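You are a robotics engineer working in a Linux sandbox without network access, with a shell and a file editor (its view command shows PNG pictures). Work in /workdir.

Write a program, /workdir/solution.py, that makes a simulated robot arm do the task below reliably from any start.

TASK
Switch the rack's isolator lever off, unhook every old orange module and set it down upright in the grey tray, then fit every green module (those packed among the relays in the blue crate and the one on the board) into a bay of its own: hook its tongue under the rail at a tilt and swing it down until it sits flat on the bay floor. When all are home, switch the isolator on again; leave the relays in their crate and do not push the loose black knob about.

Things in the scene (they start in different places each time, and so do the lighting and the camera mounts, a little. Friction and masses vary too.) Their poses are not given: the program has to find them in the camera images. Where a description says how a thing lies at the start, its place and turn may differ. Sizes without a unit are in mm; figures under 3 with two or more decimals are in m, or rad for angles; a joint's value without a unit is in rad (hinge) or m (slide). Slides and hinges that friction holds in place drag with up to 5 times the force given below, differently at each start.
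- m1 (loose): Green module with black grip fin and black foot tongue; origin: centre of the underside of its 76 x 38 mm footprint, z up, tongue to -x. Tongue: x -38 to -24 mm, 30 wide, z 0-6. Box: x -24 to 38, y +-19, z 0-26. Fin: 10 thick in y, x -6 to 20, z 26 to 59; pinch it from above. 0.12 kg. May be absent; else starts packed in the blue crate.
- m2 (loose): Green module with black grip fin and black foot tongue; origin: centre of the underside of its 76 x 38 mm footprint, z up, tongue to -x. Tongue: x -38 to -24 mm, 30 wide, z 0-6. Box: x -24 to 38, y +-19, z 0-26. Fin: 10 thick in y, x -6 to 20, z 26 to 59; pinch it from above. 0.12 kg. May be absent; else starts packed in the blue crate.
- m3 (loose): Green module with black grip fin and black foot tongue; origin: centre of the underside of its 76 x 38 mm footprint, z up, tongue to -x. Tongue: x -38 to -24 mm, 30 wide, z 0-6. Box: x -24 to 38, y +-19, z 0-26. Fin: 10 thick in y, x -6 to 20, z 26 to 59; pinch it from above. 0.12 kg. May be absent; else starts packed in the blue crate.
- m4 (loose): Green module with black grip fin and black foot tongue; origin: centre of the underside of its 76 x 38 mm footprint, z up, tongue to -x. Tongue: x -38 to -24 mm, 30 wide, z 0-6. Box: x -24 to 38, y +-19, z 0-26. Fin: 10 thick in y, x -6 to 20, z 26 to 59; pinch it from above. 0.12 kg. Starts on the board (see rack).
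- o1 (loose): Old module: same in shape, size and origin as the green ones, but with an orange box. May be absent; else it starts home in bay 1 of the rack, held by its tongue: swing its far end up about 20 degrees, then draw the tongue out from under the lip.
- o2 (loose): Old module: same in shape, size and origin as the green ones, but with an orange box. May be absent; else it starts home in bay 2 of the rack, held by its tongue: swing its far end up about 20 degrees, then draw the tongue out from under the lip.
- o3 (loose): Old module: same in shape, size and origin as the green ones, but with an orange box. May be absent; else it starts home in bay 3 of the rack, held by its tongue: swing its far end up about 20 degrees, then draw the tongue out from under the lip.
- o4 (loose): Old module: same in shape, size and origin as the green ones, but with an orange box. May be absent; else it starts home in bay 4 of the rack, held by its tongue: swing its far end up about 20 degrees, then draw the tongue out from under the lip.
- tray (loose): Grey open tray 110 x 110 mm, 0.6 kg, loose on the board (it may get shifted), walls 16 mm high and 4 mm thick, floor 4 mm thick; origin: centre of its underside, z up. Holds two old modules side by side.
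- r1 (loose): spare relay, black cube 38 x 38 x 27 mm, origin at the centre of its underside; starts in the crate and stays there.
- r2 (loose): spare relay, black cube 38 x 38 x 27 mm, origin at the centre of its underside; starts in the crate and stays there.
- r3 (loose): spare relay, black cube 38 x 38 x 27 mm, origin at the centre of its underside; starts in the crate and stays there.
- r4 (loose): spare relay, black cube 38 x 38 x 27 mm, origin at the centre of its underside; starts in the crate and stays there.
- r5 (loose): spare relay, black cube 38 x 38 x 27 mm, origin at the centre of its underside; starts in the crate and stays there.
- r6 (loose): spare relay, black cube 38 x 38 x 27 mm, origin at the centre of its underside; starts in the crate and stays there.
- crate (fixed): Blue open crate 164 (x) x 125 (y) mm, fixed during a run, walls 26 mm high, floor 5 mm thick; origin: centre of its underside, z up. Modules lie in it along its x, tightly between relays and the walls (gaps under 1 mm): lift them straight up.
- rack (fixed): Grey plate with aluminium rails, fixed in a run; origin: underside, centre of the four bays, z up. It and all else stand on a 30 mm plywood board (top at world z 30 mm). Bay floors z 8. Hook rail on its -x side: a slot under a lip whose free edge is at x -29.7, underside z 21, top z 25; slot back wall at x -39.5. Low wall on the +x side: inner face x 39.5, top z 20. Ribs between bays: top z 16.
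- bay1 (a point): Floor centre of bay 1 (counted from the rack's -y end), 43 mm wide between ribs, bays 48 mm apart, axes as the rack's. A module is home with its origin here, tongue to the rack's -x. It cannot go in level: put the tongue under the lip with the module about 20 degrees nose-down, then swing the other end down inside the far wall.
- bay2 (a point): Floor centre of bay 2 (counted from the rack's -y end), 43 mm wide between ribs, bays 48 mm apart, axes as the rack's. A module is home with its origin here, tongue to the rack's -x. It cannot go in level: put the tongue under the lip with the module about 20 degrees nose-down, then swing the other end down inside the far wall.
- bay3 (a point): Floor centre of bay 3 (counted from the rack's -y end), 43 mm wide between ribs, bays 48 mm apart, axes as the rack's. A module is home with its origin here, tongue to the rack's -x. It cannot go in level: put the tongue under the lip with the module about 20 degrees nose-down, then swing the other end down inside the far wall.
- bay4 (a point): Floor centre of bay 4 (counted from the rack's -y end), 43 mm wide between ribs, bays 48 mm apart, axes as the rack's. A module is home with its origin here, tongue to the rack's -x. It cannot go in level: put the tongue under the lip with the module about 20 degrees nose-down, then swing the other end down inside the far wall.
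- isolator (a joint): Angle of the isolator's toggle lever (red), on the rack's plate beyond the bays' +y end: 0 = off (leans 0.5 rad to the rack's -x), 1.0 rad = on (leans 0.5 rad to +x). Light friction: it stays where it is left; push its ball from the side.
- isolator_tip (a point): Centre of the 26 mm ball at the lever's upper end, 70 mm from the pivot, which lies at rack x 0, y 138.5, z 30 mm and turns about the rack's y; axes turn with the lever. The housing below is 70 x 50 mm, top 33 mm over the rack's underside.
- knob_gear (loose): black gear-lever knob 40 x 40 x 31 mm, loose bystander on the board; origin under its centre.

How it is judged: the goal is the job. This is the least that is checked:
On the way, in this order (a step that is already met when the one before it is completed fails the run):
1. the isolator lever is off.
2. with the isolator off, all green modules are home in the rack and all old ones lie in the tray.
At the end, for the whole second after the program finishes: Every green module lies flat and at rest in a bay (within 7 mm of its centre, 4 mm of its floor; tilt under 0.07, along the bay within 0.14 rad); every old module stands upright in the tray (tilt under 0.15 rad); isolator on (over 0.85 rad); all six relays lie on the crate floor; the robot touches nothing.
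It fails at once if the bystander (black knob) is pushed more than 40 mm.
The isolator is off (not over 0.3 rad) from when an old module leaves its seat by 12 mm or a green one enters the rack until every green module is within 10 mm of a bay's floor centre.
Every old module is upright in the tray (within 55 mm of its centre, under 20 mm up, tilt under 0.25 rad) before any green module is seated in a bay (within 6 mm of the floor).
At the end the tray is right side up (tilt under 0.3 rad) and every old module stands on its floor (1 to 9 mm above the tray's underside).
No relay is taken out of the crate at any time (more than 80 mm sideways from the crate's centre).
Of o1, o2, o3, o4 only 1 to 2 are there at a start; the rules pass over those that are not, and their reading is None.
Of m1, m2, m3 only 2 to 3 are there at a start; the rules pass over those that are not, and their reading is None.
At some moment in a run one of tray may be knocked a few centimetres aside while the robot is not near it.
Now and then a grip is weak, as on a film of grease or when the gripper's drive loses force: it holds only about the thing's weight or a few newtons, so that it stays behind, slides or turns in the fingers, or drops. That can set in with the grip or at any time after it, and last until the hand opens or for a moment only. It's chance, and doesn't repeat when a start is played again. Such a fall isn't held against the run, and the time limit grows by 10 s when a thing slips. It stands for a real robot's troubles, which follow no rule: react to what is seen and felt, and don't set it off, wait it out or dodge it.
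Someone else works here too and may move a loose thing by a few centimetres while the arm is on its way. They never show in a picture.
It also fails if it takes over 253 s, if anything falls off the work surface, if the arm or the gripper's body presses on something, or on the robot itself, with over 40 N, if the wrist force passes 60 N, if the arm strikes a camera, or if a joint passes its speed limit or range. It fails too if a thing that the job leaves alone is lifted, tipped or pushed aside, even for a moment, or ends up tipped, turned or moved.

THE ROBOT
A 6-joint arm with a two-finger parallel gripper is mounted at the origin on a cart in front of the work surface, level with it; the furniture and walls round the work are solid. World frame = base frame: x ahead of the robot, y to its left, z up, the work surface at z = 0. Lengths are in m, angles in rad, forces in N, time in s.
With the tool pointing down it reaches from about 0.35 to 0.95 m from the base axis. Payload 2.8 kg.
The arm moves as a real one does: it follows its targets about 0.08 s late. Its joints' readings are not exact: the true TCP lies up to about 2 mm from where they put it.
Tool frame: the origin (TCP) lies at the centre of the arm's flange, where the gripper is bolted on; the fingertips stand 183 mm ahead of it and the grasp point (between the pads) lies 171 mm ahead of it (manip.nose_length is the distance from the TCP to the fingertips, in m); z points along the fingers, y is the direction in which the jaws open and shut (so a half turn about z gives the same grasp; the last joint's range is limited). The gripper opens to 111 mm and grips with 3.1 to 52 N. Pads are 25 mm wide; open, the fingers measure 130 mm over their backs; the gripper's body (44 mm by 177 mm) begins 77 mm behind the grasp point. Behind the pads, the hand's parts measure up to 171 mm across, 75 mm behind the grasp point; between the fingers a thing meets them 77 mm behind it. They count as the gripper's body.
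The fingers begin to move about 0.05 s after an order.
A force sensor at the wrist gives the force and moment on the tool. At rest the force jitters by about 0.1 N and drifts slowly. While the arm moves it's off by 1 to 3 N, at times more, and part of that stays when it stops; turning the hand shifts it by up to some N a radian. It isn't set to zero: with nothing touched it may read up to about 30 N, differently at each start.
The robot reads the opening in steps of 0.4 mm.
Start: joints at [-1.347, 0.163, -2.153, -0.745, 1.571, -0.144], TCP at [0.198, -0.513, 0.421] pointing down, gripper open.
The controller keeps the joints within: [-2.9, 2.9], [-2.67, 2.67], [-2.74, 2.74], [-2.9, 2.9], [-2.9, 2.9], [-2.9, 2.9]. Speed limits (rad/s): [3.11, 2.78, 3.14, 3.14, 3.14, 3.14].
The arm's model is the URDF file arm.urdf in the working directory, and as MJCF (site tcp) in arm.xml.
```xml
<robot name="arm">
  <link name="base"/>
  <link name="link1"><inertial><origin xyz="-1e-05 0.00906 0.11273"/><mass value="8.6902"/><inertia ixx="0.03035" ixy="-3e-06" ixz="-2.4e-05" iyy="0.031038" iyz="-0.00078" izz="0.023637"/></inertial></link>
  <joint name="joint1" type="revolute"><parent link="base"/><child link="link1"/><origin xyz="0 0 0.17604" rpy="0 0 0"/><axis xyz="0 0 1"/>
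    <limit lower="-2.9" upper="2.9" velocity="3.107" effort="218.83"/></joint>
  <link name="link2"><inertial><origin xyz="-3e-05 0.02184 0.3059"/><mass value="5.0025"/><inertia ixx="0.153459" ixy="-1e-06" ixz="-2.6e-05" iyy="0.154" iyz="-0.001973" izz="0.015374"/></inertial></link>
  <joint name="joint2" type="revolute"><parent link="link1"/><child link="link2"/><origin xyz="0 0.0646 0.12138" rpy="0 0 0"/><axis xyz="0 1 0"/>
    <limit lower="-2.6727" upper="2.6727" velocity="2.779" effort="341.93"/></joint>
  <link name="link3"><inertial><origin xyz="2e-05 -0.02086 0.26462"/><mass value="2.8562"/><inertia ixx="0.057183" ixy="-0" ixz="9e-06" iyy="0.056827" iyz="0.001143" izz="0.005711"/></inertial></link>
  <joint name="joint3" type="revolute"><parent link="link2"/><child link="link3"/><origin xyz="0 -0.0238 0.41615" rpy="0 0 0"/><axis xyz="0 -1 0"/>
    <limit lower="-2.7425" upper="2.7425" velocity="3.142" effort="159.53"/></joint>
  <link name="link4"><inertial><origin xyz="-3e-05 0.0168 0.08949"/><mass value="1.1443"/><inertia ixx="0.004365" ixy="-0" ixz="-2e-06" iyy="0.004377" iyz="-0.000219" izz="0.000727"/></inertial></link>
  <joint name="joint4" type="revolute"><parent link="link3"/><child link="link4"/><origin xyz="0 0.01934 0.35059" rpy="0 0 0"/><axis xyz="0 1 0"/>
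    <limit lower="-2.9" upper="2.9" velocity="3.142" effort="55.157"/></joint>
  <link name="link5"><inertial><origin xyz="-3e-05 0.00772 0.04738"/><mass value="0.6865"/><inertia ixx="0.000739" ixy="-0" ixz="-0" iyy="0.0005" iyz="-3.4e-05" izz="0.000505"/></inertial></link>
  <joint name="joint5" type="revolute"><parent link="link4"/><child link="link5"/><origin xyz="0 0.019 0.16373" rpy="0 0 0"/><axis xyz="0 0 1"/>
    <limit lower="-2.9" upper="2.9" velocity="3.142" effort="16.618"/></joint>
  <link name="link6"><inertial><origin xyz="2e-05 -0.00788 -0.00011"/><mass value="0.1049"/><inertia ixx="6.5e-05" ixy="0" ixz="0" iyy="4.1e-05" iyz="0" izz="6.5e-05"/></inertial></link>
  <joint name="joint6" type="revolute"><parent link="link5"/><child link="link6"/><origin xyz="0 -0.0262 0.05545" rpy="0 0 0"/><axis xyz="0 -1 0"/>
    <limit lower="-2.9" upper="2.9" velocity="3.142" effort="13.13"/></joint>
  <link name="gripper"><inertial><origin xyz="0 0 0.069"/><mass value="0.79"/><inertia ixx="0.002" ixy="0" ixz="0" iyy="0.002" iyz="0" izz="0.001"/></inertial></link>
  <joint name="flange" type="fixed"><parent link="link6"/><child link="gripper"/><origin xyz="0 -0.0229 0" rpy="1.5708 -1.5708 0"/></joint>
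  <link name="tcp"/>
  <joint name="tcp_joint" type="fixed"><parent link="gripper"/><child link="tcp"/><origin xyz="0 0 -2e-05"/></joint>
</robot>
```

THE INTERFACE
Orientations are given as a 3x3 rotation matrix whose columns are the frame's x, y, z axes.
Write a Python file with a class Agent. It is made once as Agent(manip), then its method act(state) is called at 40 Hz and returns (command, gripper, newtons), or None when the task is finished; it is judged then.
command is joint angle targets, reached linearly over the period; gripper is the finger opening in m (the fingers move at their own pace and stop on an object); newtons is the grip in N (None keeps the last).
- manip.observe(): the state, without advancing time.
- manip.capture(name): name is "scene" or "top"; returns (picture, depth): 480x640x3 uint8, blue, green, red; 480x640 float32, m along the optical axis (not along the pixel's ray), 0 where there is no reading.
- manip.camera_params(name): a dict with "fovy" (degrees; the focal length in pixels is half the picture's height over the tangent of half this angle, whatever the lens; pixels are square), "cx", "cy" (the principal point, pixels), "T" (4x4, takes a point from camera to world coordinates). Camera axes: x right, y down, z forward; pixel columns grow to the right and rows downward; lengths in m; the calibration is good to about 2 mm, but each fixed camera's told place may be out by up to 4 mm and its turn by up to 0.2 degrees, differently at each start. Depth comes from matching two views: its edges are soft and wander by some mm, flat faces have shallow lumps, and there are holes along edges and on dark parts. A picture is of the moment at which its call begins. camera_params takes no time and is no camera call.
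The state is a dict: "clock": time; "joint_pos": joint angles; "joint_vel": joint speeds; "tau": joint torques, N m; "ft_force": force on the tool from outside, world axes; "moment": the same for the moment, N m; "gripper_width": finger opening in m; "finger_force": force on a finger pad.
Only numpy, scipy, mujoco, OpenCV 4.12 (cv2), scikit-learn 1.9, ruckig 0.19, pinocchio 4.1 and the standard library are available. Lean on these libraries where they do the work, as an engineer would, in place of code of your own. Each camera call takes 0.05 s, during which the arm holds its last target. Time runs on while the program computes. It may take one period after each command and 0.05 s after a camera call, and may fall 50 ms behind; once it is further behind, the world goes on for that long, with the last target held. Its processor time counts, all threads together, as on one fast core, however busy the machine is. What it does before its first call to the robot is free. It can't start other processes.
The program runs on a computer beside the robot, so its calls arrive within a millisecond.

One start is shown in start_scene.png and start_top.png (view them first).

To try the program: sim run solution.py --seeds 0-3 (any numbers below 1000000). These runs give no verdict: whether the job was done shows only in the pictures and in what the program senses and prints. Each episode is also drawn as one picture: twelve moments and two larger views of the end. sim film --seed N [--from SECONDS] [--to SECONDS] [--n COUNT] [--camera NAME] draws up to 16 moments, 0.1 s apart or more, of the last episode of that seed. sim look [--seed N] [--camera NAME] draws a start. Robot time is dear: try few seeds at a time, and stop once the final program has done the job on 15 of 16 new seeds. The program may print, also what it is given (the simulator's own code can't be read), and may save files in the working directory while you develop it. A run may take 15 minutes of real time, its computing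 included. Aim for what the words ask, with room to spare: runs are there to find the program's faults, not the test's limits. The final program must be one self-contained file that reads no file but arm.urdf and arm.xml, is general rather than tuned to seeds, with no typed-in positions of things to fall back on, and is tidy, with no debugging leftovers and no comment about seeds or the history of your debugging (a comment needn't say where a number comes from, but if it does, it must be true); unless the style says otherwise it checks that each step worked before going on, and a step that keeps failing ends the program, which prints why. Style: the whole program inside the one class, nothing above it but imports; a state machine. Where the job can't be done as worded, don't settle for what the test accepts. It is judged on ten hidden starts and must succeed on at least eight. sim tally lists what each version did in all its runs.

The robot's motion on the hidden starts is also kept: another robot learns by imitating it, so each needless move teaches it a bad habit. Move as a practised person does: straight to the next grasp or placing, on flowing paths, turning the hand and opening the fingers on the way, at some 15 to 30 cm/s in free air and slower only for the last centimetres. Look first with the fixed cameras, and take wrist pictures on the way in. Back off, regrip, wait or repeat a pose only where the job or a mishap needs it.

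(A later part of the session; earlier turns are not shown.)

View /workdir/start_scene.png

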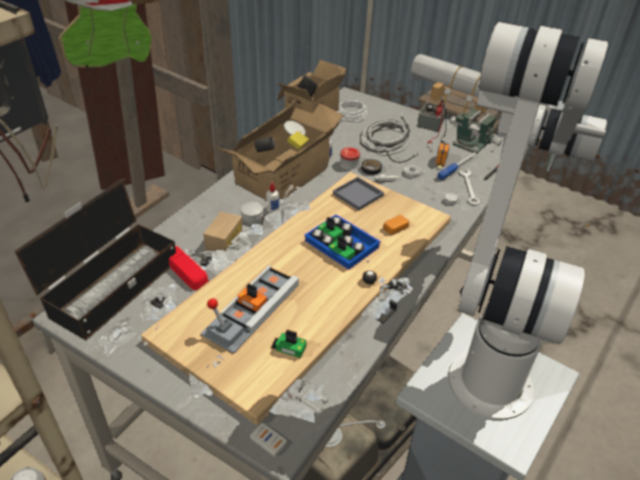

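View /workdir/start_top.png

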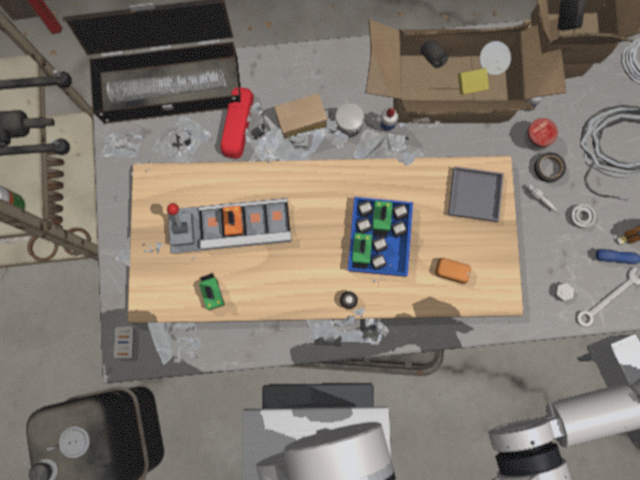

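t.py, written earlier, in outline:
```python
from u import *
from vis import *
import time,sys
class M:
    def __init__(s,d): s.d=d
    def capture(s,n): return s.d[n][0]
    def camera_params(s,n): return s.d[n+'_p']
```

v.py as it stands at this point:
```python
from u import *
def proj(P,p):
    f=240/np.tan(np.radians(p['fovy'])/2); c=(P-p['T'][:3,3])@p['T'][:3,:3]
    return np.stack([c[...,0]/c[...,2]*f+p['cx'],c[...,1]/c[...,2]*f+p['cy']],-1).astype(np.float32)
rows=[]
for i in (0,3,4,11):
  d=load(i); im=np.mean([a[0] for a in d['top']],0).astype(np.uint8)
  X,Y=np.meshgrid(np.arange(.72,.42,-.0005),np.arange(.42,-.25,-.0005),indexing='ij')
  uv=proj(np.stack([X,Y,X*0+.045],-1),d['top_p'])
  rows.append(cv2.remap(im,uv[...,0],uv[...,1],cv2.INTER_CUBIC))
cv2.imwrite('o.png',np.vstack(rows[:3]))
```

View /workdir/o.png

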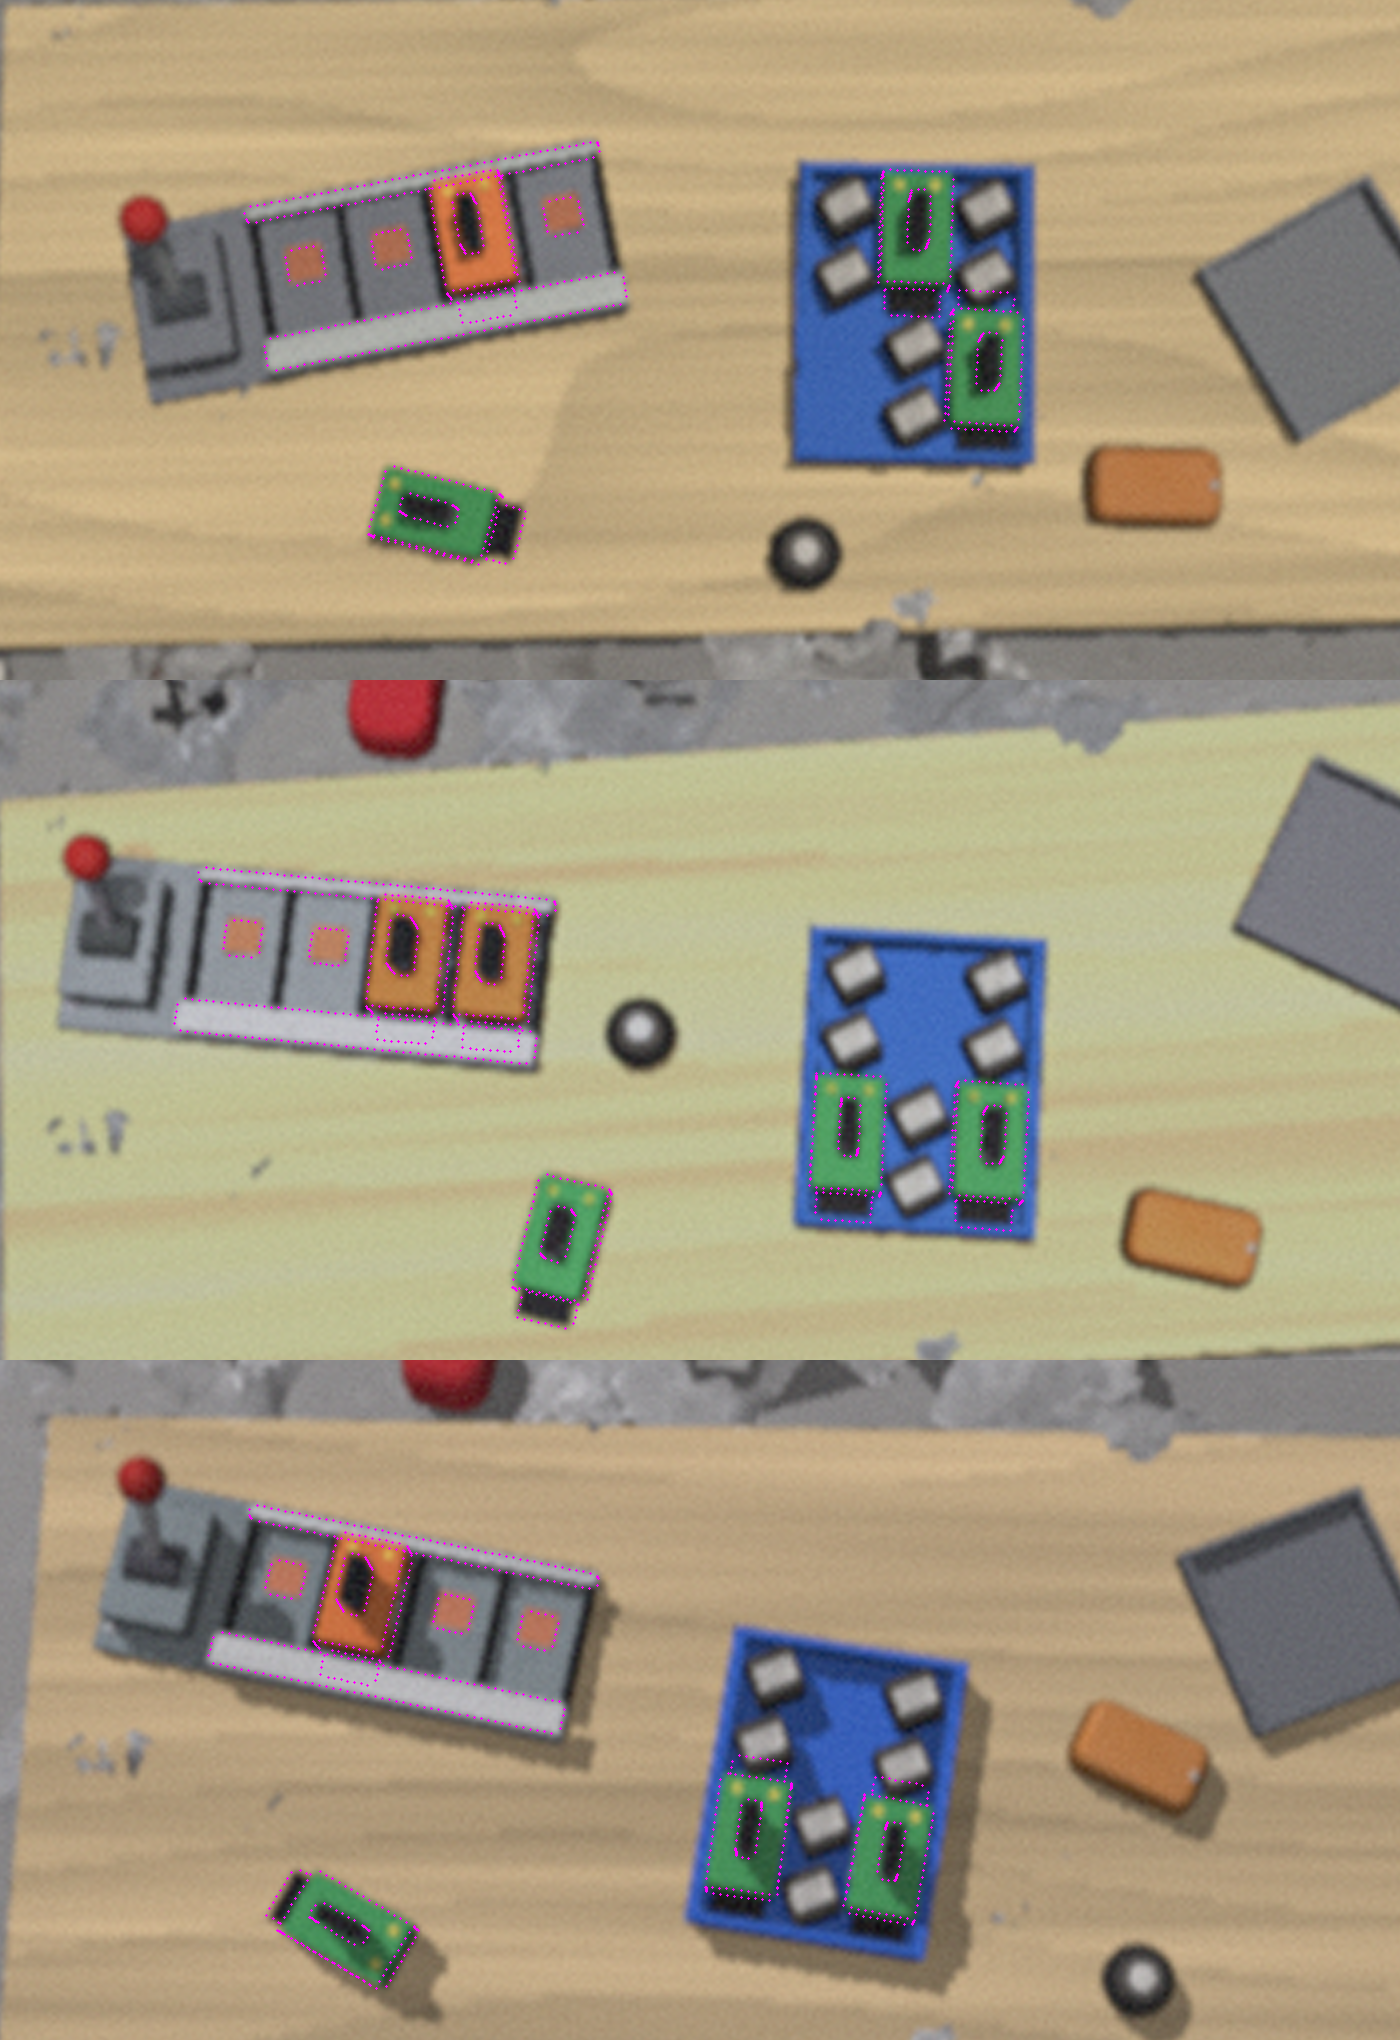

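```bash
cd /workdir; cat > v.py <<'E'
from t import *
ims=[];im2=[]
import io,contextlib
for i in range(14):
    d=load(i); a=Agent(); a.manip=M(d)
    a.cameras={n:SimpleNamespace(pose=d[n+'_p']['T'].copy(),focal=240/np.tan(np.radians(d[n+'_p']['fovy'])/2),centre=np.array([d[n+'_p']['cx'],d[n+'_p']['cy']])) for n in('top','scene')}
    with contextlib.redirect_stdout(io.StringIO()): top,scene,empty=a.survey()
    r=a.rack
    for _ in range(2): r,sh=a.refine([scene],[(np.eye(4),a.rack_shape(empty))],r,a.LEVEL,a.solids(a.modules))
    def col(v,p): 
        u=a.project(v,p).round().astype(int); return v.image[u[1]-1:u[1]+2,u[0]-1:u[0]+2].mean((0,1)).round()
    for v,R in((top,a.rack),(scene,r)):
        c=[col(v,a.apply(R,(-.016,y,.034))) for y in a.BAY_Y]; c=max(c,key=lambda c:c[2]-c[0])
        w=col(v,a.apply(R,(-.075,0,0))); pd=col(v,a.apply(R,(.012,a.BAY_Y[3],.008)))
        f=lambda c:'%s %.2f %.2f'%(c,(c[2]-c[0])/(c[2]+20),(c[2]-c[1])/(c[2]+20))
        print(i,'or',f(c),'wood',f(w),'pad',f(pd),'rail',col(v,a.apply(R,(-.039,0,.025))))
    for m in a.modules:
        if (m.colour=='green' and a.inside(a.crate,m.pose[:2,3])<0) or m is a.modules[0]:
            p=m.pose.copy(); p[:3,3]+=(r-a.rack)[:3,3]
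            u=((a.project(scene,p[:3,3]+(0,0,.025))+.5)*7).astype(int)
            ims.append(draw(a,scene,[(p,a.shape(m.colour))],7)[u[1]-150:u[1]+150,u[0]-150:u[0]+150])
cv2.imwrite('o.png',np.vstack([np.hstack(ims[i:i+5]) for i in range(0,20,5)]))
E
python v.py
```

View /workdir/o.png

```text
0 or [ 71. 120. 212.] 0.61 0.40 wood [137. 181. 205.] 0.30 0.11 pad [ 78. 105. 167.] 0.48 0.33 rail [170. 175. 174.]
0 or [ 52. 142. 248.] 0.73 0.40 wood [162. 231. 246.] 0.32 0.06 pad [ 86. 133. 221.] 0.56 0.37 rail [207. 222. 219.]
1 or [ 81. 135. 224.] 0.59 0.36 wood [126. 158. 183.] 0.28 0.12 pad [ 93. 119. 188.] 0.46 0.33 rail [217. 215. 217.]
1 or [ 66. 143. 244.] 0.67 0.38 wood [142. 193. 220.] 0.32 0.11 pad [ 95. 131. 206.] 0.49 0.33 rail [226. 229. 228.]
2 or [ 71. 122. 215.] 0.61 0.40 wood [134. 171. 197.] 0.29 0.12 pad [ 81. 104. 165.] 0.45 0.33 rail [189. 186. 185.]
2 or [ 46. 128. 240.] 0.75 0.43 wood [140. 195. 222.] 0.34 0.11 pad [ 79. 114. 188.] 0.52 0.36 rail [203. 205. 200.]
3 or [ 83. 136. 228.] 0.58 0.37 wood [123. 154. 180.] 0.28 0.13 pad [ 97. 122. 190.] 0.44 0.32 rail [213. 206. 205.]
3 or [ 50. 135. 247.] 0.74 0.42 wood [131. 183. 212.] 0.35 0.12 pad [ 89. 130. 211.] 0.53 0.35 rail [209. 212. 206.]
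4 or [ 73. 131. 187.] 0.55 0.27 wood [142. 184. 190.] 0.23 0.03 pad [ 98. 129. 186.] 0.43 0.28 rail [200. 194. 194.]
4 or [ 62. 143. 236.] 0.68 0.36 wood [159. 225. 237.] 0.30 0.05 pad [101. 150. 230.] 0.52 0.32 rail [234. 237. 236.]
5 or [ 73. 129. 185.] 0.55 0.27 wood [147. 188. 190.] 0.20 0.01 pad [ 93. 126. 184.] 0.45 0.28 rail [200. 192. 191.]
5 or [ 52. 147. 243.] 0.73 0.37 wood [180. 239. 244.] 0.24 0.02 pad [ 97. 150. 235.] 0.54 0.33 rail [243. 245. 243.]
6 or [ 77. 129. 172.] 0.49 0.22 wood [118. 144. 168.] 0.27 0.13 pad [ 98. 128. 172.] 0.39 0.23 rail [178. 175. 178.]
6 or [ 66. 161. 245.] 0.68 0.32 wood [151. 201. 231.] 0.32 0.12 pad [107. 158. 239.] 0.51 0.31 rail [243. 244. 245.]
7 or [ 67. 120. 175.] 0.55 0.28 wood [128. 160. 177.] 0.25 0.09 pad [ 75. 100. 153.] 0.45 0.31 rail [184. 179. 181.]
7 or [ 68. 163. 249.] 0.67 0.32 wood [178. 234. 249.] 0.26 0.06 pad [ 97. 142. 221.] 0.51 0.33 rail [239. 241. 239.]
8 or [ 81. 148. 195.] 0.53 0.22 wood [129. 167. 194.] 0.30 0.13 pad [105. 139. 194.] 0.42 0.26 rail [215. 204. 202.]
8 or [ 69. 165. 246.] 0.67 0.30 wood [147. 208. 235.] 0.35 0.11 pad [105. 152. 238.] 0.52 0.33 rail [249. 248. 246.]
9 or [ 77. 130. 180.] 0.51 0.25 wood [148. 191. 198.] 0.23 0.03 pad [100. 133. 193.] 0.44 0.28 rail [196. 193. 193.]
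9 or [ 50. 138. 237.] 0.73 0.39 wood [182. 239. 247.] 0.24 0.03 pad [102. 152. 232.] 0.52 0.32 rail [238. 239. 240.]
10 or [ 80. 126. 218.] 0.58 0.39 wood [146. 181. 212.] 0.28 0.13 pad [ 67.  96. 157.] 0.51 0.34 rail [216. 211. 214.]
10 or [ 68. 143. 246.] 0.67 0.39 wood [161. 221. 243.] 0.31 0.08 pad [ 66. 137. 241.] 0.67 0.40 rail [229. 234. 235.]
11 or [ 65. 111. 200.] 0.61 0.40 wood [131. 166. 189.] 0.28 0.11 pad [ 92. 117. 185.] 0.45 0.33 rail [187. 184. 184.]
11 or [ 35. 100. 199.] 0.75 0.45 wood [122. 171. 198.] 0.35 0.12 pad [ 79. 114. 190.] 0.53 0.36 rail [180. 186. 184.]
12 or [ 75. 132. 199.] 0.57 0.31 wood [145. 186. 203.] 0.26 0.08 pad [ 59.  98. 147.] 0.53 0.29 rail [206. 203. 205.]
12 or [ 47. 135. 233.] 0.74 0.39 wood [153. 217. 233.] 0.32 0.06 pad [ 46. 132. 229.] 0.73 0.39 rail [233. 236. 234.]
13 or [ 80. 126. 211.] 0.57 0.37 wood [143. 174. 206.] 0.28 0.14 pad [ 63.  90. 143.] 0.49 0.33 rail [218. 215. 211.]
13 or [ 46. 127. 236.] 0.74 0.43 wood [156. 207. 237.] 0.32 0.12 pad [ 49. 134. 243.] 0.74 0.41 rail [229. 230. 223.]
```

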